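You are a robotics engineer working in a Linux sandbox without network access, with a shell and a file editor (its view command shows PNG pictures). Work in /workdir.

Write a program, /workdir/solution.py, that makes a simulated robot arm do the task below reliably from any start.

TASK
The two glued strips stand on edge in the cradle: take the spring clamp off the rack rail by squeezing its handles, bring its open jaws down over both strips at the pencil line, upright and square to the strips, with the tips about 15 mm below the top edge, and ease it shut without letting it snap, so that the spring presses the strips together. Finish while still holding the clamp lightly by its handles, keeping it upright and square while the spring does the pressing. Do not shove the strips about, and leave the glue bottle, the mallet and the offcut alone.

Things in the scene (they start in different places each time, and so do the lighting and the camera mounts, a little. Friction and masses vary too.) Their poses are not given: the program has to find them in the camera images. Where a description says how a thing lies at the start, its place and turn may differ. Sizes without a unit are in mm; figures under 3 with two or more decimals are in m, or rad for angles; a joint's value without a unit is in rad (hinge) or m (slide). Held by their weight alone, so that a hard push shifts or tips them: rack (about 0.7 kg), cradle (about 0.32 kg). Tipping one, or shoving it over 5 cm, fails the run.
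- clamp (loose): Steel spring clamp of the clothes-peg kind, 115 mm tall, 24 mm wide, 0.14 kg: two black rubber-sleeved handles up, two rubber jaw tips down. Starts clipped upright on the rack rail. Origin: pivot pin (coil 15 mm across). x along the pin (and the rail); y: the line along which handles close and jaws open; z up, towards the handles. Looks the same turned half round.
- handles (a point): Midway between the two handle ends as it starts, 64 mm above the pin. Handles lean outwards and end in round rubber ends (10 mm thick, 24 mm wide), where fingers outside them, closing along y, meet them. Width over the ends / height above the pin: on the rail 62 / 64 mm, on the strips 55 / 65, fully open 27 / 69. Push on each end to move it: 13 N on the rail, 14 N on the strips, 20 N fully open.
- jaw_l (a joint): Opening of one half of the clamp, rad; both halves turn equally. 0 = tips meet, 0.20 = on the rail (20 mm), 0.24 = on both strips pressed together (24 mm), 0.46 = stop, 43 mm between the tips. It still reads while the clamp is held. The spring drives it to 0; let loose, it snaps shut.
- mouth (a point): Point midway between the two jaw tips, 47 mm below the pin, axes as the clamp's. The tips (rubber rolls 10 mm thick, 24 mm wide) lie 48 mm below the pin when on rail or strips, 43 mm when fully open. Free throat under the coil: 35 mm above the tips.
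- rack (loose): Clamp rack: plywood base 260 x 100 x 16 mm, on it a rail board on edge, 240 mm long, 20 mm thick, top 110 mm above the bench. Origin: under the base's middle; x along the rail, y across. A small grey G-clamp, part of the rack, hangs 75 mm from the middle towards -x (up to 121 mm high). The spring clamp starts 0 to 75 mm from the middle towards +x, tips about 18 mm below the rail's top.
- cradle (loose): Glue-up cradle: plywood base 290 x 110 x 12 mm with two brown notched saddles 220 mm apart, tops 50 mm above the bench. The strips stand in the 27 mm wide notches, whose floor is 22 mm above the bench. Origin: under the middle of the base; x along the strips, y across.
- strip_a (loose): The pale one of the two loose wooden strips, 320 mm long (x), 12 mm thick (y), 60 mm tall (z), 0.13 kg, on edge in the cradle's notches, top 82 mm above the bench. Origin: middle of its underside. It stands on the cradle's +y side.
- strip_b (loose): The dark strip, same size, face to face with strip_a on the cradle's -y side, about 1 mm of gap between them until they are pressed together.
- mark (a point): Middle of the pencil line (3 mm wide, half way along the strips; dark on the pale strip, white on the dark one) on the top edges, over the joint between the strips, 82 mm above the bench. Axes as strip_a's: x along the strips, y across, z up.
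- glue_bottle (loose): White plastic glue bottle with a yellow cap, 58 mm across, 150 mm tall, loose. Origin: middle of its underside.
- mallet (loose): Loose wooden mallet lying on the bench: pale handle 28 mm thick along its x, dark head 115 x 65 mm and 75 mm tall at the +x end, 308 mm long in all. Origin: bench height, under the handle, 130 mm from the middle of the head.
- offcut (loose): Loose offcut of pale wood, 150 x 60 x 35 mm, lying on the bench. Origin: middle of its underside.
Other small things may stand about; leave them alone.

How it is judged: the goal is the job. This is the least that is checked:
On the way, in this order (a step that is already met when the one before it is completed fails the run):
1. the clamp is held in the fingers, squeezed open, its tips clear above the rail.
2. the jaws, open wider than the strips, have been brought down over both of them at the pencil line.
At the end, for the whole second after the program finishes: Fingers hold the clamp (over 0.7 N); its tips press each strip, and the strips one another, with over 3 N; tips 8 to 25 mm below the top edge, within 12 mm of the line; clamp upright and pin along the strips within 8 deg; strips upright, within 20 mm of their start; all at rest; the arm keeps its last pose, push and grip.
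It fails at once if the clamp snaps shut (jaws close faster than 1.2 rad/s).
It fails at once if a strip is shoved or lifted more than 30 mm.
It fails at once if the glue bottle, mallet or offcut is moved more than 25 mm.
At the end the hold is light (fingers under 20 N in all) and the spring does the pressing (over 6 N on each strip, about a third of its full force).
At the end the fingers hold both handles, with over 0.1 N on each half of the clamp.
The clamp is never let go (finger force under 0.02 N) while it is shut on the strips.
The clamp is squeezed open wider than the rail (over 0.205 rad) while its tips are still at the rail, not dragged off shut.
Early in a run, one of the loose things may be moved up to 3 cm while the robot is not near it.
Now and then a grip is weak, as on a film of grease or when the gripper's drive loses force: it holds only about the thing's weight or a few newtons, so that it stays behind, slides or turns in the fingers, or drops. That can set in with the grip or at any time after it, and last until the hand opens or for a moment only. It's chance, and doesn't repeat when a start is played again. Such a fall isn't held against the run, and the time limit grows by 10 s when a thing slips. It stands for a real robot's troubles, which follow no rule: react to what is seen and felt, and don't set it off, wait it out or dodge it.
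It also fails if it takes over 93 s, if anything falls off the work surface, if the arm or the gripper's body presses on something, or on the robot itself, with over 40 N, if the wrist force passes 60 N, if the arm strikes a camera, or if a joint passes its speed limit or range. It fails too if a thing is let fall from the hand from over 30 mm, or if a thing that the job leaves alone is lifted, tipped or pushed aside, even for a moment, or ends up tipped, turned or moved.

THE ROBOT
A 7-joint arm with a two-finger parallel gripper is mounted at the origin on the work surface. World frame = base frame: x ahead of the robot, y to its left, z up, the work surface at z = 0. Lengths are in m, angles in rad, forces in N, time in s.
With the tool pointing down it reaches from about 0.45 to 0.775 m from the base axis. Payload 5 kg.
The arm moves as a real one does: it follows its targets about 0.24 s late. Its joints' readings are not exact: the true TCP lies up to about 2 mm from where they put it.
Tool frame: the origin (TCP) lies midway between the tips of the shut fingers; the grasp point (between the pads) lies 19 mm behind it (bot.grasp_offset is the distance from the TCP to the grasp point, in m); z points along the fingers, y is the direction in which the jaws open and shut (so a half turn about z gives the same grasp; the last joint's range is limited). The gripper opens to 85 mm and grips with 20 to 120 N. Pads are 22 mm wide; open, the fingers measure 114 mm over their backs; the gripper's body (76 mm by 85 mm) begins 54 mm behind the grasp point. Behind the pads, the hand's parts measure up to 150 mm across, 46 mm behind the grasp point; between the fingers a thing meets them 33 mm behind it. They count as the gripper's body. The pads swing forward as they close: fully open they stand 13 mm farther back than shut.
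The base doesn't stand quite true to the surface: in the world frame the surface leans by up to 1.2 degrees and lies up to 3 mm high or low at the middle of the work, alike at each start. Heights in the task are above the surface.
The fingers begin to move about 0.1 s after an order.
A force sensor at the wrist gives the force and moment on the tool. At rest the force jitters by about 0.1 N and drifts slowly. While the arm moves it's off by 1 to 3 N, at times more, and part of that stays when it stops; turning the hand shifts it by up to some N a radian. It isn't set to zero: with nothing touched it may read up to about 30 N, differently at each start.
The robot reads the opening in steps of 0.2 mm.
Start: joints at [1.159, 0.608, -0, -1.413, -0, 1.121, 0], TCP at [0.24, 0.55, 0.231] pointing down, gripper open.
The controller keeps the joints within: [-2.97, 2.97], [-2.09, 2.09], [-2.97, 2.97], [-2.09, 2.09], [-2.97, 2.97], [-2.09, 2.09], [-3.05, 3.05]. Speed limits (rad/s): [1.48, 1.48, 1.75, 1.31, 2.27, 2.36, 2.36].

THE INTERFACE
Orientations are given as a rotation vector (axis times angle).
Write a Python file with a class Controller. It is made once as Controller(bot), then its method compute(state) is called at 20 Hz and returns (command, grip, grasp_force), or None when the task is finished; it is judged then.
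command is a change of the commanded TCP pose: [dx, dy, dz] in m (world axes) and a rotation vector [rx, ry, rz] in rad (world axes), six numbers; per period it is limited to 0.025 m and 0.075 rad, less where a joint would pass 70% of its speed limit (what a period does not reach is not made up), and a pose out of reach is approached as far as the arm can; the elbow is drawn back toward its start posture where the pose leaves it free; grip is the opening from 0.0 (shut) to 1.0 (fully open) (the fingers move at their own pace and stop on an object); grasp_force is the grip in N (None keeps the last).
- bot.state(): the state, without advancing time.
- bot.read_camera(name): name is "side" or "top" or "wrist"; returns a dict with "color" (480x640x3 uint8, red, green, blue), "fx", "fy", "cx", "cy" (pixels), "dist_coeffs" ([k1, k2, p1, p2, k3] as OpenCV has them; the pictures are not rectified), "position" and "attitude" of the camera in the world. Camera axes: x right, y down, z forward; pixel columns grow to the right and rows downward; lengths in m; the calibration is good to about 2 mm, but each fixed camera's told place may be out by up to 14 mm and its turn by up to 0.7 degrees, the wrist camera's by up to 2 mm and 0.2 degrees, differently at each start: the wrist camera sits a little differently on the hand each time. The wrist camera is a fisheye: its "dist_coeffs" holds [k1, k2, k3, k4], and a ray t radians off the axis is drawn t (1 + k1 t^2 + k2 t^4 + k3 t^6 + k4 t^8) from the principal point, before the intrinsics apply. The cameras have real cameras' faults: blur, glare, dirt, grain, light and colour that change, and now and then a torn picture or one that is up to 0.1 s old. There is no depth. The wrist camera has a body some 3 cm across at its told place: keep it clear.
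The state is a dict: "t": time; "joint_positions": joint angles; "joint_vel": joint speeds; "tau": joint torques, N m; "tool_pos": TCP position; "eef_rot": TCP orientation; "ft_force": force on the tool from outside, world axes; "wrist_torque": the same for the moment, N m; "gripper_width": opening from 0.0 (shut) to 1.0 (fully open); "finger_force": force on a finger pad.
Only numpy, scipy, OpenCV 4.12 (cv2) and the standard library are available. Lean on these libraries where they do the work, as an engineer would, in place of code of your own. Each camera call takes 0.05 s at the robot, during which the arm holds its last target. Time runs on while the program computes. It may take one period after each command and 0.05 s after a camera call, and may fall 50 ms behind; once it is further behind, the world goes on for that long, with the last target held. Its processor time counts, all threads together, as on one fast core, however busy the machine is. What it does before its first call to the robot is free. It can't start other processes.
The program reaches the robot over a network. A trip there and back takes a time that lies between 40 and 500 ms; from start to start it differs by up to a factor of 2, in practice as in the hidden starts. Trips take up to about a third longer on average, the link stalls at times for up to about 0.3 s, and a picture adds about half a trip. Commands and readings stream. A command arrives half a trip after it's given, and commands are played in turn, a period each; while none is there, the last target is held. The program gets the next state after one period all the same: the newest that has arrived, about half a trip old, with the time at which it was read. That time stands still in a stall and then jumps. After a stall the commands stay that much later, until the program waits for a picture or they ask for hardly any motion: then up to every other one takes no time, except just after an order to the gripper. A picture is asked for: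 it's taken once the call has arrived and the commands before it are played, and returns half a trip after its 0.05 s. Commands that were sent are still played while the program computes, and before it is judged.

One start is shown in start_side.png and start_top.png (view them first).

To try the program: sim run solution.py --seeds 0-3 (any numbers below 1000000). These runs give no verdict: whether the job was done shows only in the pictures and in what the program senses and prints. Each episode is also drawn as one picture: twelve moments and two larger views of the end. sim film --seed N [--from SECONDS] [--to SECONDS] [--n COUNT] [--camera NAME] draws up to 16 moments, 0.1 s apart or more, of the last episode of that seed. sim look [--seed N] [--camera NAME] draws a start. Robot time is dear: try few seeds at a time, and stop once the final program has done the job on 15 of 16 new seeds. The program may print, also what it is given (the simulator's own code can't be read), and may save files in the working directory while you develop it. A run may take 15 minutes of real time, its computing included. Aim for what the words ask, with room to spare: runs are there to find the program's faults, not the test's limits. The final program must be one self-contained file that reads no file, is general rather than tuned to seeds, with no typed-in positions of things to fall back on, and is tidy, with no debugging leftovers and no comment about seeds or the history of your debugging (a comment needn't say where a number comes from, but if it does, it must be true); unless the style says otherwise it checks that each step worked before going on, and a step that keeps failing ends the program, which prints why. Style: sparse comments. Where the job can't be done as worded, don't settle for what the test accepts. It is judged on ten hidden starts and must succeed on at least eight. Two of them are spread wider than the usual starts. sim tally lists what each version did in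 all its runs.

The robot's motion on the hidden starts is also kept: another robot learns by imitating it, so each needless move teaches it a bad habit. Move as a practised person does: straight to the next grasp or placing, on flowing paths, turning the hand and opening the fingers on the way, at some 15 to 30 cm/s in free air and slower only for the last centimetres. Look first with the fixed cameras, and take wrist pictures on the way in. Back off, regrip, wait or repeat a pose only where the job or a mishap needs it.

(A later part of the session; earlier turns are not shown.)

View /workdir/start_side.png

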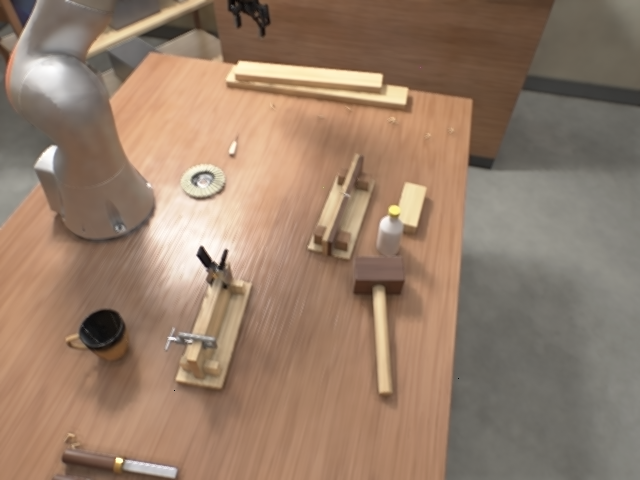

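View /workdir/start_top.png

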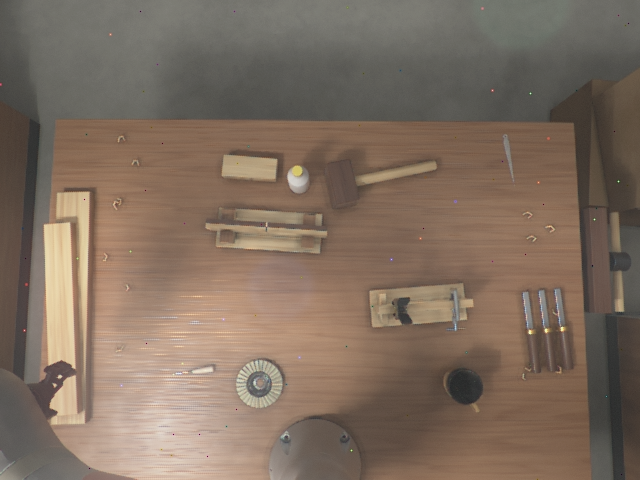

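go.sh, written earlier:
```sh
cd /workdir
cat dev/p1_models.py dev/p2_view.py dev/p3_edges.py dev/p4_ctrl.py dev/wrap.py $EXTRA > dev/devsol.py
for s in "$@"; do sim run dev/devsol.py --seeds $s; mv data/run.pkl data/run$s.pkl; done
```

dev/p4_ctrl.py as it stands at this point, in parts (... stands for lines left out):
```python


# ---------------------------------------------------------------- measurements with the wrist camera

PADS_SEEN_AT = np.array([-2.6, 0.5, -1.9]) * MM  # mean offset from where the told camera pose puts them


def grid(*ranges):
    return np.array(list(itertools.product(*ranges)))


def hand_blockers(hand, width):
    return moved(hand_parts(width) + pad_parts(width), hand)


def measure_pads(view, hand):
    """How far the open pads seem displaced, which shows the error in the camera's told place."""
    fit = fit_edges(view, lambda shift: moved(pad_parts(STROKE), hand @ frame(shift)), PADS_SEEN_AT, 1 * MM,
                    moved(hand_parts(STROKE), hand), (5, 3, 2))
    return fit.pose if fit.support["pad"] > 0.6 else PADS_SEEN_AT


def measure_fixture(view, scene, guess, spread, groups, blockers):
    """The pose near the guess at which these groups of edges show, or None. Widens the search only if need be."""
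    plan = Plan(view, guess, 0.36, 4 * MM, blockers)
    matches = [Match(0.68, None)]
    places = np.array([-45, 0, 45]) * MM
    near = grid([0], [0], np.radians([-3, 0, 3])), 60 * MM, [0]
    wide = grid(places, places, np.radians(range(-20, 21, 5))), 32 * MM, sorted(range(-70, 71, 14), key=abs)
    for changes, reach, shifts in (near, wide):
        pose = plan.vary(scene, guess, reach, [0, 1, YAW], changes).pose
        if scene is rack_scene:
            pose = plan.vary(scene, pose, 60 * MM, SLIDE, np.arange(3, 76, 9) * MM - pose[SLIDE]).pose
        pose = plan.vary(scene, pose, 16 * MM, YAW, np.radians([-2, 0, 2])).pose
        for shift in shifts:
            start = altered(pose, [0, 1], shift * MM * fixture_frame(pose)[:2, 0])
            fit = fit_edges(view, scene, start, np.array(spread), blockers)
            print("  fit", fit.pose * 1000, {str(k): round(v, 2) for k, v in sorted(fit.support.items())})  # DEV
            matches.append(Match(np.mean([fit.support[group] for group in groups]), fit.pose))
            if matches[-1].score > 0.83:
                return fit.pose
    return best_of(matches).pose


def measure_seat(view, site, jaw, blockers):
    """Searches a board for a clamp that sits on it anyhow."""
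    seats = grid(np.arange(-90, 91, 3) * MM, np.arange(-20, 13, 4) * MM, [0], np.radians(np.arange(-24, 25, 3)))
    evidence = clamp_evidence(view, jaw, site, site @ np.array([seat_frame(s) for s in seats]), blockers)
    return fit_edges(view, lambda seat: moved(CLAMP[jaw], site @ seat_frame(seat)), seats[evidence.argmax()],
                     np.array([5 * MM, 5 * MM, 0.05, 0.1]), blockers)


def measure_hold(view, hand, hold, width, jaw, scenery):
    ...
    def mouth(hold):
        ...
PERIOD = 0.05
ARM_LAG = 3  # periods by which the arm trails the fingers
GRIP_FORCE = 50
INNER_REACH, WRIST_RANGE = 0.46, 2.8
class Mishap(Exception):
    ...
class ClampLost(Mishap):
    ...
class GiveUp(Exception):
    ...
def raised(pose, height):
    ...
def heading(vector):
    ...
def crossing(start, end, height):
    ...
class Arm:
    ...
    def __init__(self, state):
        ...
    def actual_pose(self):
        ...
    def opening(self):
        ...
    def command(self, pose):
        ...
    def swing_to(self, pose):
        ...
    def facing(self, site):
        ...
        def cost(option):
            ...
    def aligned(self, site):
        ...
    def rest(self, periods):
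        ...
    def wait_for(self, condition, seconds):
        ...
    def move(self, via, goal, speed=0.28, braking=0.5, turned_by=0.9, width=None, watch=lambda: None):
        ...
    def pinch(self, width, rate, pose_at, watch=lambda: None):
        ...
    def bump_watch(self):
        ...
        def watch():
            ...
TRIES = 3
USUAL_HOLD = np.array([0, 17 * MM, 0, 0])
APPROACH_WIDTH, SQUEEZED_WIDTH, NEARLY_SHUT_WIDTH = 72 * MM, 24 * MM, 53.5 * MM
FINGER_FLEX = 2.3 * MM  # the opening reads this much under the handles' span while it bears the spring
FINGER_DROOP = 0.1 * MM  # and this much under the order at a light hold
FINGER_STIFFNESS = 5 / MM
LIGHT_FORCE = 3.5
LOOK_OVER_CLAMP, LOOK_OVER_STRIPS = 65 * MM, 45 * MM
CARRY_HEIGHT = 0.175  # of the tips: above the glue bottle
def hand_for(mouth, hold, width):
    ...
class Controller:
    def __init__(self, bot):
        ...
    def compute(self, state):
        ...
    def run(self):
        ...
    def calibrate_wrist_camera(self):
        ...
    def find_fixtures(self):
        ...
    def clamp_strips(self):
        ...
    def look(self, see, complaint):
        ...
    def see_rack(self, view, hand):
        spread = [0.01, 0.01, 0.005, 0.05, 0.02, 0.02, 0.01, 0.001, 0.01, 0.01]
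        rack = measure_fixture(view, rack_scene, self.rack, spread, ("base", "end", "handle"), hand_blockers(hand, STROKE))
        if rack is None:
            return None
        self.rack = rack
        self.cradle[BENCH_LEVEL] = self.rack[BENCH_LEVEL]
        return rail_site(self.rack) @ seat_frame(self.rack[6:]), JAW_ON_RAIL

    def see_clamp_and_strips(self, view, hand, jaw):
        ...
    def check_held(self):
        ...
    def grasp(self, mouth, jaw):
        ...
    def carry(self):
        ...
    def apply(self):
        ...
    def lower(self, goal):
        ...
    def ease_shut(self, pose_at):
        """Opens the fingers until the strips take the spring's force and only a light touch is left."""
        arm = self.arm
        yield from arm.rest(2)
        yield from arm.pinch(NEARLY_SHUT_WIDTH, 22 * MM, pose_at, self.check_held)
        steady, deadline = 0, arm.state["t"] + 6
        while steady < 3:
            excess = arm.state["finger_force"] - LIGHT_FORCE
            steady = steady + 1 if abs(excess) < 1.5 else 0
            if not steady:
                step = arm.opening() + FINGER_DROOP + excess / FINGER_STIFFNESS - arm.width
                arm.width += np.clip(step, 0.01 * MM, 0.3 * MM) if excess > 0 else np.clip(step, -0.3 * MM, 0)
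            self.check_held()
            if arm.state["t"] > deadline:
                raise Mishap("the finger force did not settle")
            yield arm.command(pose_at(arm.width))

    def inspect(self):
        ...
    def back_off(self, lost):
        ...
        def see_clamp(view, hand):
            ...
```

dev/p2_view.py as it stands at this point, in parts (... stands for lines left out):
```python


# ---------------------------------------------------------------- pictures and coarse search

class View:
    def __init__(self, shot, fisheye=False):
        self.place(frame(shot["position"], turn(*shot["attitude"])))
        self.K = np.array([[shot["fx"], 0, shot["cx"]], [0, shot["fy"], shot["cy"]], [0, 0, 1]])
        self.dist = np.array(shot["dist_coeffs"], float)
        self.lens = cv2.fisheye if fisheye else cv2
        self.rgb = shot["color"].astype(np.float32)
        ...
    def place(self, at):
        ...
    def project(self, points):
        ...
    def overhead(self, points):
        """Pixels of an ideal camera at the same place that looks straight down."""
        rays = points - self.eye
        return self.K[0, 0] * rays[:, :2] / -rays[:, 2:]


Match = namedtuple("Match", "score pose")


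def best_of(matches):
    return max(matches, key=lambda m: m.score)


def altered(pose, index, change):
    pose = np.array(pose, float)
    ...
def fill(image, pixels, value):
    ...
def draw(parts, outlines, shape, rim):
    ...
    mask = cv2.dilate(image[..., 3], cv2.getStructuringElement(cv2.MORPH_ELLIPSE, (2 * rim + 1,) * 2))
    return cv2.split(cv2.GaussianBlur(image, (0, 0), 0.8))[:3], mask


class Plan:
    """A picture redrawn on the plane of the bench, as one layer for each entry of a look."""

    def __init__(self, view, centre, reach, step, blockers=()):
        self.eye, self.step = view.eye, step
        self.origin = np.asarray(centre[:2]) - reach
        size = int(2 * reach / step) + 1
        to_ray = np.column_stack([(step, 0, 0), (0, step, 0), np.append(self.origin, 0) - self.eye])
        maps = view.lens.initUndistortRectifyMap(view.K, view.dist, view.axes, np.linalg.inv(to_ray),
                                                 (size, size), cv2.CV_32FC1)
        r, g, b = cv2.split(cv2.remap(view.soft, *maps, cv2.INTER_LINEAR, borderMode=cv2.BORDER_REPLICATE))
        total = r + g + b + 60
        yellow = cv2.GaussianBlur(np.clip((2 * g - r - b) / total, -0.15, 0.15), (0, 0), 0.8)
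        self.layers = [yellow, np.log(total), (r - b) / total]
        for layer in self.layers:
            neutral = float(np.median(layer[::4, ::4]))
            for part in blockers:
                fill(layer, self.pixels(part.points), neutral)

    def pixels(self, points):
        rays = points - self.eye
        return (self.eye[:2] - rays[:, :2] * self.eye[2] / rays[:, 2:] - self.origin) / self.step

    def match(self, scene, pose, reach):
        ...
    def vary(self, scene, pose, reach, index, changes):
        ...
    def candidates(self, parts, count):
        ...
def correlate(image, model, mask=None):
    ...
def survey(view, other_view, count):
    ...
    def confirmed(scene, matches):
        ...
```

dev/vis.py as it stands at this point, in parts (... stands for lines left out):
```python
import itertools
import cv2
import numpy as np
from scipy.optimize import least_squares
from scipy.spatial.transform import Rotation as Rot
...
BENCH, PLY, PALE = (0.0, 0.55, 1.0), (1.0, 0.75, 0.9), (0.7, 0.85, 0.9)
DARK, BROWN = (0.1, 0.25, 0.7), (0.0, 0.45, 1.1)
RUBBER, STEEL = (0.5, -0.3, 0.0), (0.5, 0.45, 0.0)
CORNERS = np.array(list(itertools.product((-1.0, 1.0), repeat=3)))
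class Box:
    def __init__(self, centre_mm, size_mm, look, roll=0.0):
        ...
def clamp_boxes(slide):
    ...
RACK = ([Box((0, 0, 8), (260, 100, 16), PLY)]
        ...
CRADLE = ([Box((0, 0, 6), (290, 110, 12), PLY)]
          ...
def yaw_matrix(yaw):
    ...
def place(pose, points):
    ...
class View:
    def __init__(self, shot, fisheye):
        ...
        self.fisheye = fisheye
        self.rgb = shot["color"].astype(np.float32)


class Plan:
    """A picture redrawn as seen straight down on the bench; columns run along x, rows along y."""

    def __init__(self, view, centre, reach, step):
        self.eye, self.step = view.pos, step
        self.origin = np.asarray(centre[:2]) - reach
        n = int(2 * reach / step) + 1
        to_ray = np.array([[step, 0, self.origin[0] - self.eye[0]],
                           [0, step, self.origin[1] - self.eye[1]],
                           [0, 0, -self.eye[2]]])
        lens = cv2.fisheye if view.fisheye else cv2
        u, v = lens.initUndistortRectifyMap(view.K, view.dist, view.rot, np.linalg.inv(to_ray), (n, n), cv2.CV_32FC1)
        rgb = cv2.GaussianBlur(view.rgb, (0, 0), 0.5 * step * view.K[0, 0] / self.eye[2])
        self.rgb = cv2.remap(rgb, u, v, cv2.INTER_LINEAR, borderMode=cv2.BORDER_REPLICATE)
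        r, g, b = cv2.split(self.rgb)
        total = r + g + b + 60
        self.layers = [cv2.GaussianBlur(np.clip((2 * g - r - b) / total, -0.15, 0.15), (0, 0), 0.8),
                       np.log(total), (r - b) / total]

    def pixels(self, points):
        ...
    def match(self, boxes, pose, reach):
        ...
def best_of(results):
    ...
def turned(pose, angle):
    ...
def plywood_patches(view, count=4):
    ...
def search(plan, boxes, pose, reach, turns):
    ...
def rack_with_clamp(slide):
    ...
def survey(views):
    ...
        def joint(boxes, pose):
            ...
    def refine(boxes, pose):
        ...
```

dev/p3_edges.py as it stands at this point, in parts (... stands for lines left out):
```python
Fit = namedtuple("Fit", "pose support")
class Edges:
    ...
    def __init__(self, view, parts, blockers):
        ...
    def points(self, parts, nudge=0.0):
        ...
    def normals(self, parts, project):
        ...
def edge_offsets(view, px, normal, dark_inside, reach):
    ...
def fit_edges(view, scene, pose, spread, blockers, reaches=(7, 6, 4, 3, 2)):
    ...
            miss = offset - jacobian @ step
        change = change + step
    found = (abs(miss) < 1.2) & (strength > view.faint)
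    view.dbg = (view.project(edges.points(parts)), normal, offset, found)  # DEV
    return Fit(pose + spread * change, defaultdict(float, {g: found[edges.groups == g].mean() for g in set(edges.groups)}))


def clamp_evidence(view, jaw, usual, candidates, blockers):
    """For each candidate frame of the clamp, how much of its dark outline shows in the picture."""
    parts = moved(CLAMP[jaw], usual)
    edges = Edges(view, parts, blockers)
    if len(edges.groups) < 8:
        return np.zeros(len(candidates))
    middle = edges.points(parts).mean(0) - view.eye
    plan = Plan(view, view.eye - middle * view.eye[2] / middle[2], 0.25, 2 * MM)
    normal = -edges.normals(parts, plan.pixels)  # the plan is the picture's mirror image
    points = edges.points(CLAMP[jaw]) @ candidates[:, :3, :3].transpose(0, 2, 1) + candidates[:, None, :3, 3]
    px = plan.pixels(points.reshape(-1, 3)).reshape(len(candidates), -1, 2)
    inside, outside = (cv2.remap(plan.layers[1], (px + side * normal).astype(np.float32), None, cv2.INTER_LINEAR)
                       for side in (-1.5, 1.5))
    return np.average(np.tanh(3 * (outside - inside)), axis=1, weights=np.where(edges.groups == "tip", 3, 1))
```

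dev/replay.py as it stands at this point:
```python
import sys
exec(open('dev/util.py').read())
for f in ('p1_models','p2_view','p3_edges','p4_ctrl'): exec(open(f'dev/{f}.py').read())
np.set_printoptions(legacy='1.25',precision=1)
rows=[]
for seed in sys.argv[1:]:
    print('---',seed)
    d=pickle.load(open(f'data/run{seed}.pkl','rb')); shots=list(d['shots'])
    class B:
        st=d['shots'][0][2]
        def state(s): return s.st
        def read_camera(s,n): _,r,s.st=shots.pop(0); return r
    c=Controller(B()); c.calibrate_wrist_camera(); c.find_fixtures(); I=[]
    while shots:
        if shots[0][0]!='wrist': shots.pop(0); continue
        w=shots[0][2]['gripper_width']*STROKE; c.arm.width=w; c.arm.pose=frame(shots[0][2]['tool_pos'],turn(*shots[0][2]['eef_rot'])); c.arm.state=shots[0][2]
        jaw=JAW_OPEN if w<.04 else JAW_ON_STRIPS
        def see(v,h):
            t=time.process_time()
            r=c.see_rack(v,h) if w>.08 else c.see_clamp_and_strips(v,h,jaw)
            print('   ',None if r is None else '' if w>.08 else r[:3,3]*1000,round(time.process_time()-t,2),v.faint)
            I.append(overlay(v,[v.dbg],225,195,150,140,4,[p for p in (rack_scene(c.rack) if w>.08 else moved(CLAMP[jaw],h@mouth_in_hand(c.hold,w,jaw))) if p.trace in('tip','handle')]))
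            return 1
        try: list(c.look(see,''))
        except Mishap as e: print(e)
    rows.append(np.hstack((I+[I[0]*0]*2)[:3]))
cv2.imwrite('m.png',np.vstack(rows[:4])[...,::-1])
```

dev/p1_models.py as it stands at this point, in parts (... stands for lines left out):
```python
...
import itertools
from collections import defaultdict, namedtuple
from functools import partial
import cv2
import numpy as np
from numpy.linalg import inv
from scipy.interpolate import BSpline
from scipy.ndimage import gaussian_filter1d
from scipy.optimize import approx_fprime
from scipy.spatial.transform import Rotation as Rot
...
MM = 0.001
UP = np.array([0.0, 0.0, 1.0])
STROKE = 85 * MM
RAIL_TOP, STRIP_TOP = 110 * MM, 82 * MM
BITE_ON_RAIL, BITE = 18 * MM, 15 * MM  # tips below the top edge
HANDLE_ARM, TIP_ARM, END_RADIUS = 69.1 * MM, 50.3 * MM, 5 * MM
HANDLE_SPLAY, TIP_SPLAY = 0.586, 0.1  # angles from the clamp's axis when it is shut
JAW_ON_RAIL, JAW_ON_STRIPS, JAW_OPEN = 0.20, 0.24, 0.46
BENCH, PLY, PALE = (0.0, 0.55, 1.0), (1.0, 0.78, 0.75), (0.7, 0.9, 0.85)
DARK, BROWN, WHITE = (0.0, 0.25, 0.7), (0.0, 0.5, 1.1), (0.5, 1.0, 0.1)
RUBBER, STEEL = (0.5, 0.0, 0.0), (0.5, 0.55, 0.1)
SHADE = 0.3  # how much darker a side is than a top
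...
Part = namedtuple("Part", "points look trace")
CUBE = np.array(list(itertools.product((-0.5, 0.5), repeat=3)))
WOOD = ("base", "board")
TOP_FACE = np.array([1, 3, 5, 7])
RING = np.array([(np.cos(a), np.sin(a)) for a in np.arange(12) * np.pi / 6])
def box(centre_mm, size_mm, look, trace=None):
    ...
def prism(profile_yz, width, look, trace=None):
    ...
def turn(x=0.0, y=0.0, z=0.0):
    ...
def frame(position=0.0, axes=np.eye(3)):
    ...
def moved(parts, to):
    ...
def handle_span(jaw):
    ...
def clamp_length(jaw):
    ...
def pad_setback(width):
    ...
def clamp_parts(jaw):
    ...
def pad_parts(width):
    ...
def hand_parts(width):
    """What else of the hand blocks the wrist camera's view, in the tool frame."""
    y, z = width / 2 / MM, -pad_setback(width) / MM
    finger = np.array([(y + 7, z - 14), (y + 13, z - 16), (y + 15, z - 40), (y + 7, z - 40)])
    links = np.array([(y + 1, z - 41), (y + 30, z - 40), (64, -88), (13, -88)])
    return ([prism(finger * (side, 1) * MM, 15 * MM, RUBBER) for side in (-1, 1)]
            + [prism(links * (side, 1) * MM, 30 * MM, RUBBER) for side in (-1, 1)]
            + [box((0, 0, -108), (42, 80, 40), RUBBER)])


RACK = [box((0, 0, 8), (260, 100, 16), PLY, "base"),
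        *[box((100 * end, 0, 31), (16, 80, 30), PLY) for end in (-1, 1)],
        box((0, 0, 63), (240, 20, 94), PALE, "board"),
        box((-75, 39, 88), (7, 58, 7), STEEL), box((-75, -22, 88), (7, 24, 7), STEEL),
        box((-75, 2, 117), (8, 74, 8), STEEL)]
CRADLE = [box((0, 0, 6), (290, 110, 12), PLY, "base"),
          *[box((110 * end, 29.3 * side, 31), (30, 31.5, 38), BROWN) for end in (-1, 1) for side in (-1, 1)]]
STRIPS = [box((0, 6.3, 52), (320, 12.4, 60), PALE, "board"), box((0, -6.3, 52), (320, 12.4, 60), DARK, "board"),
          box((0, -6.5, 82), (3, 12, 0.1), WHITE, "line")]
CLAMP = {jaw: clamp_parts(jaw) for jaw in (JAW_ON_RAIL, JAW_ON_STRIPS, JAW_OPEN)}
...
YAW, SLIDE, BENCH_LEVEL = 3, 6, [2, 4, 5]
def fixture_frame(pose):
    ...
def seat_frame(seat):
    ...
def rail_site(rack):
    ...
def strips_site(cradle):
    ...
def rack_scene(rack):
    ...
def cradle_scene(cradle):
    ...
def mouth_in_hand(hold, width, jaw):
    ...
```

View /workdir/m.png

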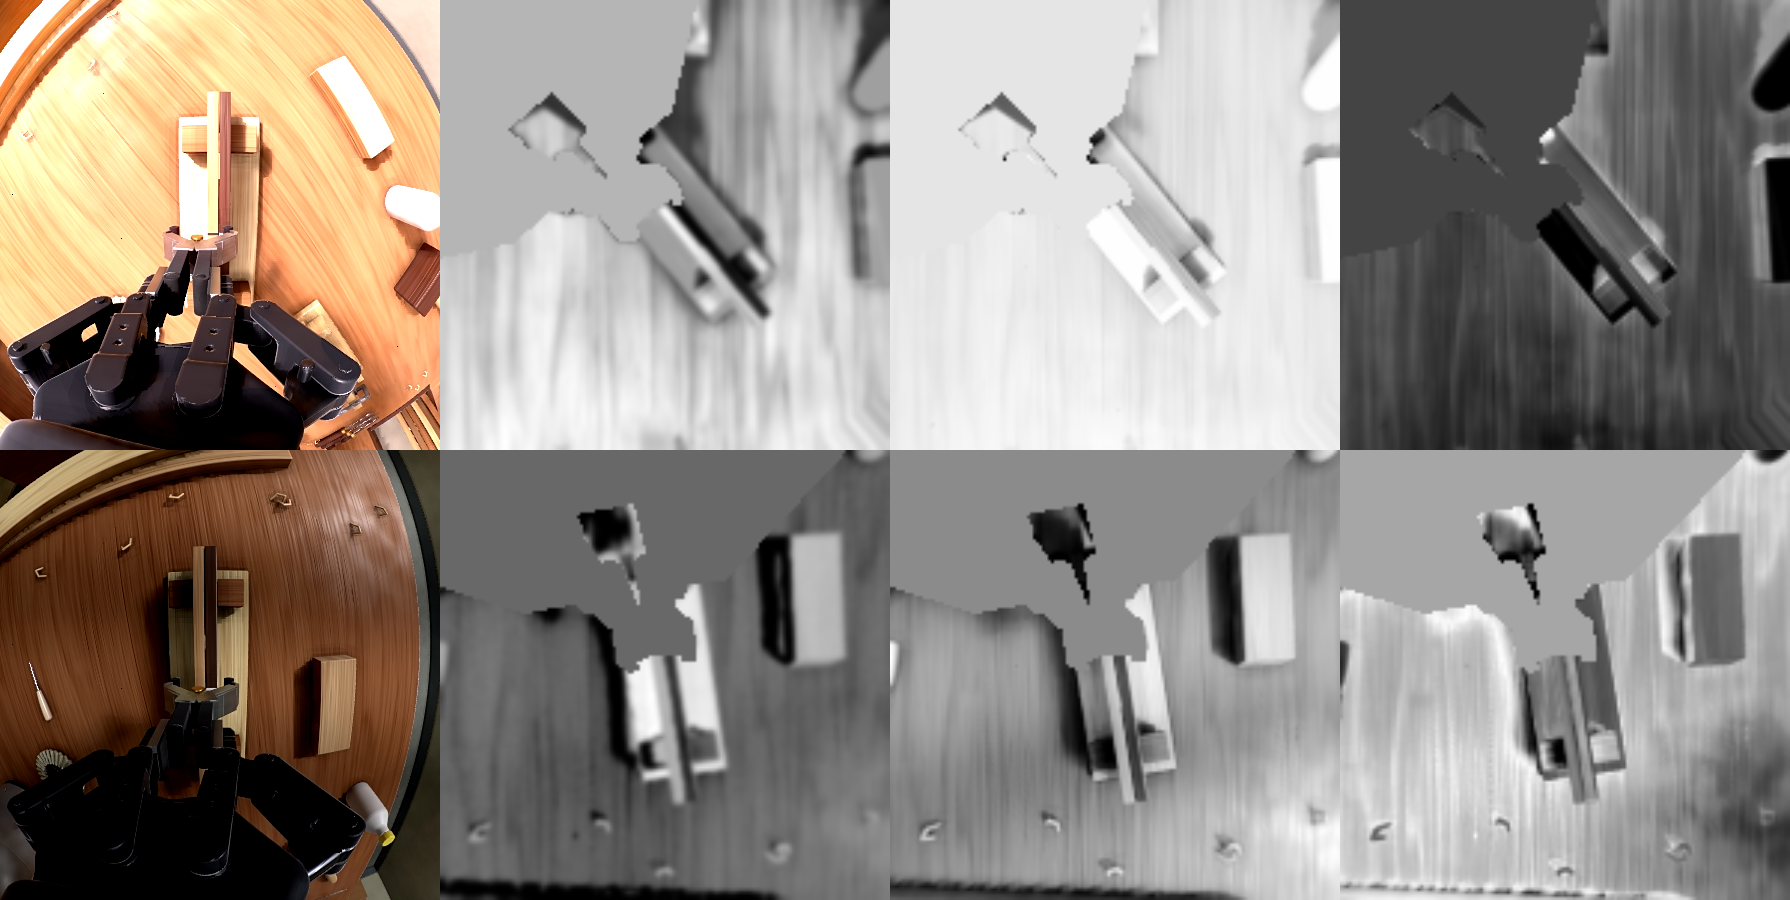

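```bash
cd /workdir; python3 - <<'E'
exec(open('/workdir/dev/ed.py').read())
s=open('/workdir/dev/p4_ctrl.py').read()
a=s.index('def measure_fixture'); b=s.index('def measure_seat')
s=s[:a]+'''def measure_fixture(view, scene, guess, spread, groups, blockers):
    """The pose near the guess at which these groups of edges show, or None. Widens the search only if need be."""
    matches = [Match(0.68, None)]
    for degrees, count in ((4, 2), (24, 6)):
        for pose in outline_peaks(view, scene, guess, degrees, count, blockers):
            if scene is rack_scene:
                slides, site = np.arange(-10, 86, 1.5) * MM, rail_site(pose)
                seats = np.array([site @ frame((slide, 0, 0)) for slide in slides])
                pose[SLIDE] = slides[clamp_evidence(view, JAW_ON_RAIL, site @ seat_frame(pose[6:]), seats, blockers).argmax()]
            fit = fit_edges(view, scene, pose, np.array(spread), blockers)
            print("  fit", fit.pose * 1000, {str(k): round(v, 2) for k, v in sorted(fit.support.items())})  # DEV
            matches.append(Match(np.mean([fit.support[group] for group in groups]), fit.pose))
            if matches[-1].score > 0.83:
                return fit.pose
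    return best_of(matches).pose


'''+s[b:]
open('/workdir/dev/p4_ctrl.py','w').write(s)
rep('p4_ctrl','22 * MM, pose_at, self.check','18 * MM, pose_at, self.check')
rep('p2_view','reach, step, blockers=()):','reach, step):')
rep('p2_view','''        for layer in self.layers:
            neutral = float(np.median(layer[::4, ::4]))
            for part in blockers:
                fill(layer, self.pixels(part.points), neutral)
''','')
rep('p2_view','''        r, g, b = cv2.split(cv2.remap(view.soft, *maps, cv2.INTER_LINEAR, borderMode=cv2.BORDER_REPLICATE))
''','''        self.rgb = cv2.remap(view.soft, *maps, cv2.INTER_LINEAR, borderMode=cv2.BORDER_REPLICATE)
        r, g, b = cv2.split(self.rgb)
''')
rep('p3_edges','def clamp_evidence','''def outline_peaks(view, scene, guess, degrees, count, blockers):
    """The distinct poses near the guess at which a fixture's wooden edges line up best with the picture's."""
    plan = Plan(view, guess, 0.33, 2.5 * MM)
    slopes = [cv2.Sobel(cv2.sqrt(plan.rgb + 8), -1, *order, scale=1 / 8) for order in ((1, 0), (0, 1))]
    shifts = grid(*[np.arange(-66, 67, 3) * MM] * 2)
    poses, scores = [], []
    for swing in np.radians(np.arange(-degrees, degrees + 1, 2)):
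        pose = altered(guess, YAW, swing)
        parts = [part for part in scene(pose) if part.look != RUBBER]
        edges = Edges(view, parts, [])
        score = 0
        for normal, groups, weight in zip(fixture_frame(pose)[:2, :2].T, (["end"], WOOD), (1, 2)):
            across = cv2.addWeighted(slopes[0], normal[0], slopes[1], normal[1], 0)
            strength = np.tanh(cv2.transform(abs(across), np.ones((1, 3))) / 2)
            for part in blockers:
                fill(strength, plan.pixels(part.points), 0.35)
            points = edges.points(parts)[np.isin(edges.groups, groups)]
            parallax = view.eye[2] / (view.eye[2] - points[:, 2:]) / plan.step
            px = np.float32(plan.pixels(points)) + np.float32(shifts)[:, None] * np.float32(parallax)
            score = score + weight * cv2.remap(strength, px, None, cv2.INTER_LINEAR).mean(1)
        poses.append(pose + np.pad(shifts, ((0, 0), (0, len(pose) - 2))))
        scores.append(score)
    poses, scores = np.vstack(poses), np.concatenate(scores)
    for _ in range(count):
        best = poses[scores.argmax()].copy()
        scores[np.linalg.norm(poses[:, :2] - best[:2], axis=1) < 8 * MM] = 0
        yield best


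def clamp_evidence''')
rep('p4_ctrl','''def grid(*ranges):
    return np.array(list(itertools.product(*ranges)))


''','')
rep('p2_view','def best_of','''def grid(*ranges):
    return np.array(list(itertools.product(*ranges)))


def best_of''')
E
python3 dev/t9.py 1 6 12 20 21 22 23 24 25 26 27;  python3 dev/replay.py 24 12 | grep -v -E "look|surv"
```

```text
1 [0.1 0.  0.  0.1 0.  0.  0.1 0.  0.1 0.1 0.  0.1] [0.5 0.6 0.6 0.6 0.6 0.6 0.6 0.6 0.6 0.5 0.5 0.6]
6 [0.1 0.1 0.1 0.1 0.1 0.  0.1 0.1 0.1 0.1 0.1 0.1] [0.3 0.3 0.4 0.4 0.3 0.3 0.3 0.3 0.3 0.3 0.3 0.2]
12 [2.2 2.1 2.1 2.1 2.2 2.1 2.1 2.  2.1 2.1 2.1 2. ] [0.3 0.4 0.4 0.3 0.5 0.5 0.4 0.3 0.5 0.4 0.5 0.6]
20 [0.  0.1 0.1 0.  0.  0.1 0.1 0.1 0.  0.1 0.  0. ] [0.3 0.3 0.3 0.3 0.3 0.2 0.3 0.2 0.3 0.3 0.3 0.2]
21 [0.2 0.2 0.1 0.1 0.1 0.2 0.2 0.1 0.3 0.2 0.2 0.1] [0.2 0.3 0.3 0.3 0.3 0.3 0.4 0.2 0.3 0.4 0.3 0.3]
22 [0.1 0.1 0.2 0.  0.2 0.2 0.1 0.2 0.3 0.1 0.2 0.2] [0.4 0.4 0.4 0.3 1.1 0.4 0.3 0.5 0.5 0.5 0.5 0.6]
23 [0.  0.1 0.  0.  0.1 0.1 0.1 0.  0.  0.  0.1 0. ] [0.1 0.1 0.1 0.  0.  0.  0.1 0.  0.  0.  0.  0.1]
24 [0.1 0.1 0.1 0.1 0.1 0.  0.1 0.1 0.2 0.1 0.1 0.1] [0.2 0.2 0.2 0.1 0.1 0.2 0.1 0.1 0.2 0.1 0.3 0.3]
25 [0.1 0.1 0.1 0.1 0.3 0.2 0.5 0.2 0.4 0.3 0.2 0.1] [0.1 0.1 0.2 0.2 0.2 0.3 0.2 0.2 0.2 0.3 0.1 0.2]
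26 [0.  0.1 0.  0.1 0.  0.1 0.  0.1 0.1 0.  0.1 0.1] [0.  0.1 0.  0.2 0.1 0.1 0.1 0.1 0.1 0.1 0.1 0.1]
27 [0.2 0.  0.1 0.2 0.2 0.  0.2 0.1 0.1 0.  0.  0. ] [0.8 0.9 0.8 1.  0.8 0.8 0.9 0.9 1.  0.9 0.9 1.1]
--- 24
  fit [ 460.7 -148.6   -5.8 1576.3   -6.6  -19.4   23.3    0.    -3.1    3.4] {'base': 1.0, 'board': 0.84, 'end': 0.85, 'handle': 0.94, 'tip': 1.0}
     0.08 0.15
  hold [-0.1 16.8 -4.5 -0.4] {'handle': 0.76, 'tip': 1.0}
  fit [466.5 197.9  -7.6 883.4  -8.5 -21.4  -0.3   0.3] {'base': 1.0, 'board': 0.78, 'end': 1.0, 'line': 1.0}
    [ 3.4 16.  47.7] 0.15 0.23511466
  hold [-0.3 15.8  9.1 -3. ] {'handle': 0.78, 'tip': 1.0}
  fit [466.6 197.5  -8.1 888.1 -11.  -26.1   0.    1. ] {'base': 1.0, 'board': 0.86, 'end': 1.0}
    [ 0.3 -0.  -0.4] 0.16 0.22958477
--- 12
  fit [ 433.6 -194.1   -1.2 1308.4    4.7   -5.4   46.7   -0.     9.1    2.7] {'base': 0.83, 'board': 0.78, 'end': 0.87, 'handle': 0.28, 'tip': 1.0}
  fit [ 437.5 -182.3   -3.5 1312.9  -27.8  -15.2   51.5    0.2   -4.1    2. ] {'base': 0.94, 'board': 0.8, 'end': 1.0, 'handle': 0.95, 'tip': 0.2}
     0.13 0.20682718
  hold [-0.1 16.1  2.8  2.1] {'handle': 0.51, 'tip': 1.0}
  fit [ 559.6  310.9   -6.  1421.1  -26.7  -18.6   -0.9    0.4] {'base': 1.0, 'board': 0.97, 'end': 0.92, 'line': 1.0}
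    [ 6.1  1.8 47.3] 0.15 0.15993911
  hold [-0.1 16.4 30.   1.6] {'handle': 0.62, 'tip': 1.0}
  fit [ 559.8  311.3   -7.4 1420.9  -25.4  -19.8   -0.4    0.5] {'base': 1.0, 'board': 0.93, 'end': 1.0}
    [-1.2  1.3  0. ] 0.17 0.15
```

```bash
cd /workdir; python3 - <<'E'
exec(open('/workdir/dev/ed.py').read())
rep('p4_ctrl','("base", "end", "handle")','("base", "end", "handle", "tip")')
rep('p4_ctrl','((4, 2), (24, 6))','((4, 3), (24, 8))')
rep('p4_ctrl','> 0.83','> 0.86')
rep('replay','225,195,150,140,4','215,135,200,220,3')
E
python3 dev/t9.py 1 6 12 21 24 25;  python3 dev/replay.py 12 | grep -v -E "look|surv"
```

View /workdir/m.png

```text
1 [0.1 0.  0.  0.1 0.  0.  0.1 0.  0.1 0.1 0.  0.1] [0.5 0.6 0.6 0.6 0.6 0.6 0.6 0.6 0.6 0.5 0.5 0.5]
6 [0.1 0.1 0.1 0.1 0.1 0.  0.1 0.1 0.1 0.1 0.1 0.1] [0.3 0.3 0.4 0.4 0.3 0.3 0.3 0.3 0.3 0.3 0.3 0.2]
12 [0.2 0.3 0.1 0.3 0.3 0.3 0.3 0.3 0.3 0.3 0.2 0.3] [0.4 0.4 0.4 0.5 0.5 0.4 0.3 0.5 0.5 0.3 0.4 0.5]
21 [0.2 0.2 0.1 0.1 0.1 0.2 0.2 0.1 0.3 0.2 0.2 0.1] [0.2 0.3 0.3 0.3 0.3 0.3 0.4 0.2 0.3 0.4 0.3 0.3]
24 [0.1 0.1 0.1 0.1 0.1 0.  0.1 0.1 0.2 0.1 0.1 0.1] [0.2 0.2 0.2 0.1 0.1 0.2 0.1 0.1 0.2 0.1 0.3 0.3]
25 [0.1 0.1 0.1 0.1 0.3 0.2 0.5 0.2 0.4 0.3 0.2 0.1] [0.1 0.1 0.2 0.2 0.2 0.3 0.2 0.2 0.2 0.3 0.1 0.2]
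--- 12
  fit [ 433.6 -194.1   -1.2 1308.4    4.7   -5.4   46.7   -0.     9.1    2.7] {'base': 0.83, 'board': 0.78, 'end': 0.87, 'handle': 0.28, 'tip': 1.0}
  fit [ 437.5 -182.3   -3.5 1312.9  -27.8  -15.2   51.5    0.2   -4.1    2. ] {'base': 0.94, 'board': 0.8, 'end': 1.0, 'handle': 0.95, 'tip': 0.2}
  fit [ 428.2 -216.8   -3.3 1312.1   -5.7  -13.    -5.9   -0.     4.1    0.6] {'base': 0.82, 'board': 0.74, 'end': 0.83, 'handle': 0.32, 'tip': 0.17}
  fit [ 433.6 -194.1   -1.2 1308.4    4.7   -5.4   46.7   -0.     9.1    2.7] {'base': 0.83, 'board': 0.78, 'end': 0.87, 'handle': 0.28, 'tip': 1.0}
  fit [ 437.5 -182.3   -3.5 1312.9  -27.8  -15.2   51.5    0.2   -4.1    2. ] {'base': 0.94, 'board': 0.8, 'end': 1.0, 'handle': 0.95, 'tip': 0.2}
  fit [ 428.2 -216.8   -3.3 1312.1   -5.7  -13.    -5.9   -0.     4.1    0.6] {'base': 0.82, 'board': 0.74, 'end': 0.83, 'handle': 0.32, 'tip': 0.17}
  fit [ 422.5 -238.7   -4.2 1313.2   -7.6  -20.8   -9.8    0.    -0.3    0. ] {'base': 0.79, 'board': 0.78, 'end': 0.45, 'handle': 0.46, 'tip': 0.83}
  fit [ 434.2 -194.6   -4.5 1313.    -4.1  -22.2   68.7    0.    -1.9    4.1] {'base': 0.97, 'board': 0.82, 'end': 0.87, 'handle': 0.88, 'tip': 1.0}
     0.51 0.20682718
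  hold [-0.1 16.1  2.8  2.1] {'handle': 0.51, 'tip': 1.0}
  fit [ 559.7  310.7   -7.1 1420.6   -4.5  -24.6    0.3    0.3] {'base': 1.0, 'board': 0.97, 'end': 0.92, 'line': 1.0}
    [ 7.6  1.7 48.3] 0.15 0.15993911
  hold [-0.1 16.4 30.   1.6] {'handle': 0.62, 'tip': 1.0}
  fit [ 559.7  310.8   -8.1 1419.6   -4.3  -25.3    0.8    0.3] {'base': 1.0, 'board': 0.94, 'end': 1.0}
    [-0.4  1.2  0.8] 0.16 0.15
```

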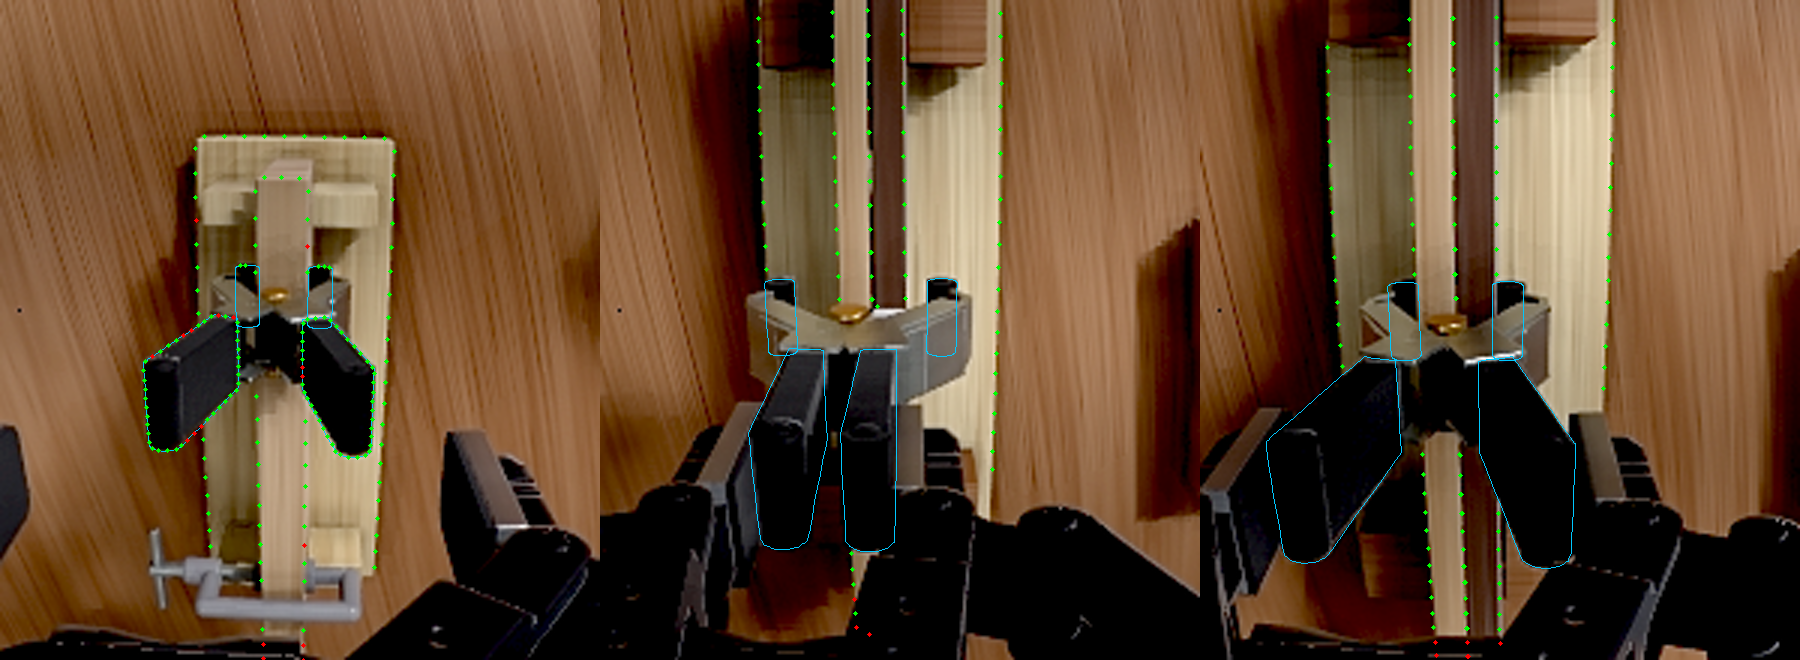

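```bash
cd /workdir; python3 - <<'E'
exec(open('/workdir/dev/ed.py').read())
s=open('/workdir/dev/p4_ctrl.py').read()
a=s.index('                slides, site ='); b=s.index('            fit = fit_edges(view, scene, pose')
s=s[:a]+'                pose[SLIDE] = likeliest_slide(view, pose, blockers)\n'+s[b:]
s=s.replace('def measure_fixture','''def likeliest_slide(view, rack, blockers):
    offsets = grid(np.arange(-10, 86, 1.5), np.arange(-6, 7, 1.5), (-5, 0, 5)) * MM
    site = rail_site(rack)
    candidates = site @ np.array([frame(offset) for offset in offsets])
    return offsets[clamp_evidence(view, JAW_ON_RAIL, site @ seat_frame(rack[6:]), candidates, blockers).argmax(), 0]


def measure_fixture''',1)
open('/workdir/dev/p4_ctrl.py','w').write(s)
rep('p1_models','box((0, 0, -108)','box((0, 0, -106)')
E
python3 dev/replay.py 1 6 12 20 21 22 23 24 25 26 27| grep -c fit
cat > dev/injA.py <<'E'
_g=_Base.grasp
def _grasp(s,mouth,jaw):
    L=clamp_length(jaw)
    yield from _g(s,mouth@frame((0,0,L+.008),turn(x=.05)@turn(y=.2))@frame((0,0,-L)),jaw)
_Base.grasp=_grasp
E
cat > dev/injB.py <<'E'
_c=Controller.compute
def _compute(s,st):
    c=_c(s,st); ph=getattr(s,'ph',0)
    if c is None: return c
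    if ph==0 and c[1]<.72: s.ph=ph=1
    if ph==1 and c[1]>.9: s.ph=ph=2
    if ph==2 and st['tool_pos'][2]<.165: s.ph=ph=3; s.t3=st['t']
    if ph==3 and st['t']>s.t3+.6: s.ph=ph=4
    return c[0],(max(c[1],.73) if ph==1 else 1. if ph==3 else c[1]),c[2]
Controller.compute=_compute
E
EXTRA=dev/injA.py bash dev/go.sh 28 | grep -v -E "^1 run|printed"; EXTRA=dev/injB.py bash dev/go.sh 29 | grep -v -E "^1 run|printed"
```

```text
33
seed 28: ran (19.77 s, 2.46 s of it while the program computed)
  peaks (forces smoothed over 0.04 s; joint_speed as a share of its limit): {'wrist_N': 3.28, 'joint_speed': 0.47}
    survey 0.6246255487203598 0.7941032648086548 [ 625.67  189.35    0.   1221.73    0.      0.     38.      0.      0.      0.  ] [ 594.   -211.67    0.   2076.94    0.      0.      0.      0.  ]
    look 5.0333 [ 0.61 -0.5  -0.07]
      fit [ 634.76  177.18   -3.87 1193.97   -5.82  -23.82   38.33    0.24    0.63    0.09] {'base': 1.0, 'board': 0.92, 'end': 0.94, 'handle': 0.91, 'tip': 1.0}
    look 10.5833 [ 0.03 -0.15 -0.69]
      hold [   0.04    6.8  -107.37 -207.22] {'handle': 0.53, 'tip': 1.0}
      fit [ 596.63 -224.72   -5.15 2071.07   -5.21  -24.82    0.36    0.14] {'base': 1.0, 'board': 0.87, 'end': 0.92}
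    look 15.3167 [0.03 0.01 0.01]
      hold [   0.04    6.8  -107.37 -207.22] {}
      fit [ 530.63 -287.72   -5.15 2001.26   -5.21  -24.82    0.36    0.14] {}
      fit [ 530.63 -278.72   -5.15 2001.26   -5.21  -24.82    0.36    0.14] {}
      fit [ 530.63 -269.72   -5.15 2001.26   -5.21  -24.82    0.36    0.14] {}
      fit [ 530.63 -278.72   -5.15 1791.82   -5.21  -24.82    0.36    0.14] {}
      fit [ 530.63 -269.72   -5.15 1791.82   -5.21  -24.82    0.36    0.14] {}
      fit [ 530.63 -260.72   -5.15 1791.82   -5.21  -24.82    0.36    0.14] {}
      fit [ 530.63 -251.72   -5.15 1791.82   -5.21  -24.82    0.36    0.14] {}
      fit [ 530.63 -242.72   -5.15 1791.82   -5.21  -24.82    0.36    0.14] {}
      fit [ 530.63 -233.72   -5.15 1791.82   -5.21  -24.82    0.36    0.14] {}
      fit [ 530.63 -224.72   -5.15 1791.82   -5.21  -24.82    0.36    0.14] {}
      fit [ 530.63 -215.72   -5.15 1791.82   -5.21  -24.82    0.36    0.14] {}
    look 16.1833 [0.03 0.02 0.  ]
      hold [   0.04    6.8  -107.37 -207.22] {}
      fit [ 530.63 -287.72   -5.15 2001.26   -5.21  -24.82    0.36    0.14] {}
      fit [ 530.63 -278.72   -5.15 2001.26   -5.21  -24.82    0.36    0.14] {}
      fit [ 530.63 -269.72   -5.15 2001.26   -5.21  -24.82    0.36    0.14] {}
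      fit [ 530.63 -275.72   -5.15 1791.82   -5.21  -24.82    0.36    0.14] {}
      fit [ 530.63 -266.72   -5.15 1791.82   -5.21  -24.82    0.36    0.14] {}
      fit [ 530.63 -257.72   -5.15 1791.82   -5.21  -24.82    0.36    0.14] {}
      fit [ 530.63 -248.72   -5.15 1791.82   -5.21  -24.82    0.36    0.14] {}
      fit [ 530.63 -239.72   -5.15 1791.82   -5.21  -24.82    0.36    0.14] {}
      fit [ 530.63 -230.72   -5.15 1791.82   -5.21  -24.82    0.36    0.14] {}
      fit [ 530.63 -221.72   -5.15 1791.82   -5.21  -24.82    0.36    0.14] {}
      fit [ 530.63 -212.72   -5.15 1791.82   -5.21  -24.82    0.36    0.14] {}
    look 17.0083 [0.03 0.02 0.  ]
      hold [   0.04    6.8  -107.37 -207.22] {}
      fit [ 530.63 -287.72   -5.15 2001.26   -5.21  -24.82    0.36    0.14] {}
      fit [ 530.63 -278.72   -5.15 2001.26   -5.21  -24.82    0.36    0.14] {}
      fit [ 530.63 -269.72   -5.15 2001.26   -5.21  -24.82    0.36    0.14] {}
      fit [ 530.63 -275.72   -5.15 1791.82   -5.21  -24.82    0.36    0.14] {}
      fit [ 530.63 -266.72   -5.15 1791.82   -5.21  -24.82    0.36    0.14] {}
      fit [ 530.63 -257.72   -5.15 1791.82   -5.21  -24.82    0.36    0.14] {}
      fit [ 530.63 -248.72   -5.15 1791.82   -5.21  -24.82    0.36    0.14] {}
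      fit [ 530.63 -239.72   -5.15 1791.82   -5.21  -24.82    0.36    0.14] {}
      fit [ 530.63 -230.72   -5.15 1791.82   -5.21  -24.82    0.36    0.14] {}
      fit [ 530.63 -221.72   -5.15 1791.82   -5.21  -24.82    0.36    0.14] {}
      fit [ 530.63 -212.72   -5.15 1791.82   -5.21  -24.82    0.36    0.14] {}
    look 17.825 [0.03 0.02 0.  ]
      hold [   0.04    6.8  -107.37 -207.22] {}
      fit [ 530.63 -287.72   -5.15 2001.26   -5.21  -24.82    0.36    0.14] {}
      fit [ 530.63 -278.72   -5.15 2001.26   -5.21  -24.82    0.36    0.14] {}
      fit [ 530.63 -269.72   -5.15 2001.26   -5.21  -24.82    0.36    0.14] {}
      fit [ 530.63 -275.72   -5.15 1791.82   -5.21  -24.82    0.36    0.14] {}
      fit [ 530.63 -266.72   -5.15 1791.82   -5.21  -24.82    0.36    0.14] {}
      fit [ 530.63 -257.72   -5.15 1791.82   -5.21  -24.82    0.36    0.14] {}
      fit [ 530.63 -248.72   -5.15 1791.82   -5.21  -24.82    0.36    0.14] {}
      fit [ 530.63 -239.72   -5.15 1791.82   -5.21  -24.82    0.36    0.14] {}
      fit [ 530.63 -230.72   -5.15 1791.82   -5.21  -24.82    0.36    0.14] {}
      fit [ 530.63 -221.72   -5.15 1791.82   -5.21  -24.82    0.36    0.14] {}
      fit [ 530.63 -212.72   -5.15 1791.82   -5.21  -24.82    0.36    0.14] {}
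    Stopped: the clamp is shut and held, but the wrist camera cannot confirm its place.
seed 28 drawn, picture: /workdir/pics/film_33_28.png
seed 29: ran (23.97 s, 1.45 s of it while the program computed)
  peaks (forces smoothed over 0.04 s; joint_speed as a share of its limit): {'wrist_N': 2.86, 'joint_speed': 0.33}
    survey 0.7235009074211121 0.754371851682663 [ 517.68  180.      0.   1396.26    0.      0.     32.      0.      0.      0.  ] [ 580.68 -274.68    0.   1692.97    0.      0.      0.      0.  ]
    look 4.5917 [ 0.48 -0.6  -0.1 ]
      fit [ 524.48  183.53   -5.1  1383.64   -4.9   -20.13   30.32    0.35   -3.62    1.13] {'base': 1.0, 'board': 0.79, 'end': 0.81, 'handle': 0.94, 'tip': 1.0}
    Taking the clamp again: the handles were not squeezed together.
    look 11.9417 [-0.01 -0.02  0.57]
    seat [ 0.23  1.3  -3.42  3.49] {'tip': 0.8, 'handle': 0.9411764705882353}
    look 17.7833 [ 0.06 -0.16 -0.69]
      hold [-0.06 16.9  -4.4  -1.41] {'handle': 0.66, 'tip': 1.0}
      fit [ 582.33 -277.52   -3.42 1675.59   -3.82  -21.1    -0.33    0.09] {'base': 1.0, 'board': 0.89, 'end': 1.0, 'line': 1.0}
    look 22.375 [ 0.01  0.01 -0.02]
      hold [-0.25 15.29 16.65 26.06] {'handle': 0.77, 'tip': 0.8}
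      fit [ 582.44 -277.09   -4.66 1675.48   -3.42  -23.11    0.83    0.35] {'base': 1.0, 'board': 0.92, 'end': 1.0}
    Done: tips 15.5 mm below the edge and 4.9 mm from the line, 1.7 deg askew, 2.8 N a finger at 56.3 mm.
seed 29 drawn, picture: /workdir/pics/film_34_29.png
```

```bash
cd /workdir; python3 - <<'E'
exec(open('/workdir/dev/ed.py').read())
rep('p2_view','''        rays = points - self.eye
        return self.K[0, 0] * rays[:, :2] / -rays[:, 2:]''','''        return self.K[0, 0] * slant(points - self.eye)''')
rep('p2_view','''        rays = points - self.eye
        return (self.eye[:2] - rays[:, :2] * self.eye[2] / rays[:, 2:] - self.origin) / self.step''','''        return (self.eye[:2] + self.eye[2] * slant(points - self.eye) - self.origin) / self.step''')
rep('p2_view','class View:','''def slant(rays):
    """Sideways run of each ray per unit of drop; rays that do not drop count as nearly level."""
    return rays[:, :2] / np.maximum(-rays[:, 2:], 5 * MM)


class View:''')
E
python3 dev/replay.py 28 | tail -4
cat > dev/injC.py <<'E'
_c=Controller.compute
def _compute(s,st):
    ph=getattr(s,'ph',0)
    if ph==0 and st['tool_pos'][2]<.16: s.ph=ph=1; s.t3=st['t']
    if ph==1: st=dict(st,finger_force=0.,gripper_width=.28)
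    c=_c(s,st)
    if c is None: return c
    if ph==1 and c[1]>.95: s.ph=ph=2
    return c[0],(1. if ph==1 else c[1]),c[2]
Controller.compute=_compute
E
cat > dev/injD.py <<'E'
_e=_Base.ease_shut
def _ease(s,pose_at):
    a=s.arm; yield from a.rest(15); p0=a.pose; f0=a.state['ft_force'][2]; z0=a.state['tool_pos'][2]
    for k in range(200):
        if a.state['ft_force'][2]-f0>1.5: print('coil touches after',(z0-a.state['tool_pos'][2])*1000); break
        yield a.command(raised(a.pose,-.001 if k<13 else -.0001))
    yield from a.move([p0[:3,3]],p0)
    yield from _e(s,pose_at)
_Base.ease_shut=_ease
E
EXTRA=dev/injC.py bash dev/go.sh 30 | grep -v -E "^1 run|printed"; EXTRA=dev/injD.py bash dev/go.sh 31 | grep -v -E "^1 run|printed"
```

```text
look 17.825 [-0. -0. -0.]
  hold [   0.2    7.2  -98.6 -206.3] {'handle': 0.79, 'tip': 0.83}
  fit [ 597.1 -224.9   -5.7 2072.5   -2.6  -23.1    0.5    0.2] {'base': 1.0, 'board': 0.98, 'end': 0.87}
    [0.6 0.6 0.7] 0.19 0.28804725
seed 30: ran (23.06 s, 1.54 s of it while the program computed)
  peaks (forces smoothed over 0.04 s; joint_speed as a share of its limit): {'wrist_N': 3.16, 'joint_speed': 0.4}
    survey 0.7077211737632751 0.7680319994688034 [ 522.    270.36    0.   1675.52    0.      0.     57.      0.      0.      0.  ] [ 459.    -81.      0.   1239.18    0.      0.      0.      0.  ]
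    look 4.1 [ 0.57 -0.47 -0.11]
      fit [ 534.63  282.39   -5.61 1643.17   -3.05  -19.9    55.5     0.29   -6.42    2.84] {'base': 1.0, 'board': 0.97, 'end': 0.81, 'handle': 0.91, 'tip': 1.0}
    look 9.6 [ 0.02 -0.13 -0.72]
      hold [-0.11 17.29  3.87  2.81] {'handle': 0.5, 'tip': 1.0}
      fit [ 471.31  -76.73   -7.69 1229.17   -3.82  -22.2    -0.03    0.25] {'base': 1.0, 'board': 0.95, 'end': 1.0, 'line': 1.0}
    Taking the clamp again: it slipped out of the fingers.
    look 12.5667 [-0.03 -0.    0.58]
    seat [-0.37  2.24  6.72 -3.8 ] {'handle': 0.9404761904761905, 'tip': 0.8}
    look 16.5583 [-0.    0.03  0.54]
      hold [-0.23 17.1  -1.17 -1.85] {'handle': 0.61, 'tip': 1.0}
      fit [ 471.38  -76.51   -8.03 1229.44   -2.9   -21.75   -0.69    0.11] {'base': 1.0, 'board': 0.98, 'end': 1.0, 'line': 1.0}
    look 21.4833 [-0.    0.   -0.02]
      hold [-0.35 17.02 26.9  -2.02] {'handle': 0.8, 'tip': 1.0}
      fit [ 471.44  -76.48   -8.81 1229.58   -3.48  -23.37    0.69    0.3 ] {'base': 1.0, 'board': 0.96, 'end': 1.0}
    Done: tips 14.4 mm below the edge and 1.5 mm from the line, 0.9 deg askew, 2.6 N a finger at 56.5 mm.
seed 30 drawn, picture: /workdir/pics/film_35_30.png
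seed 31: ran (23.26 s, 1.35 s of it while the program computed)
  peaks (forces smoothed over 0.04 s; joint_speed as a share of its limit): {'wrist_N': 7.66, 'joint_speed': 0.39}
    survey 0.607910692691803 0.5555303208529949 [ 531.   -297.35    0.   1535.89    0.      0.     18.      0.      0.      0.  ] [ 684.35  108.      0.   1483.53    0.      0.      0.      0.  ]
    look 6.2583 [ 0.28 -0.83 -0.04]
      fit [ 517.13 -305.44   -2.71 1545.33  -13.83  -22.69   20.52    0.44   -2.98    0.09] {'base': 1.0, 'board': 1.0, 'end': 1.0, 'handle': 0.88, 'tip': 1.0}
    look 11.9917 [ 0.18  0.3  -1.67]
      hold [-0.19 17.34 -4.56 -6.34] {'handle': 0.64, 'tip': 1.0}
      fit [ 672.54  106.91   -3.73 1489.08  -12.92  -25.83   -0.85    0.26] {'base': 1.0, 'board': 0.94, 'end': 0.93, 'line': 1.0}
    coil touches after 18.731059916500424
    look 21.6667 [ 0.01 -0.    0.  ]
      hold [-0.34 16.82  1.19 -6.92] {'handle': 0.64, 'tip': 1.0}
      fit [ 672.29  107.25   -5.44 1489.99  -13.18  -28.58    0.3     0.59] {'base': 1.0, 'board': 0.97, 'end': 1.0}
    Done: tips 14.0 mm below the edge and 1.6 mm from the line, 0.3 deg askew, 2.5 N a finger at 56.5 mm.
seed 31 drawn, picture: /workdir/pics/film_36_31.png
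```

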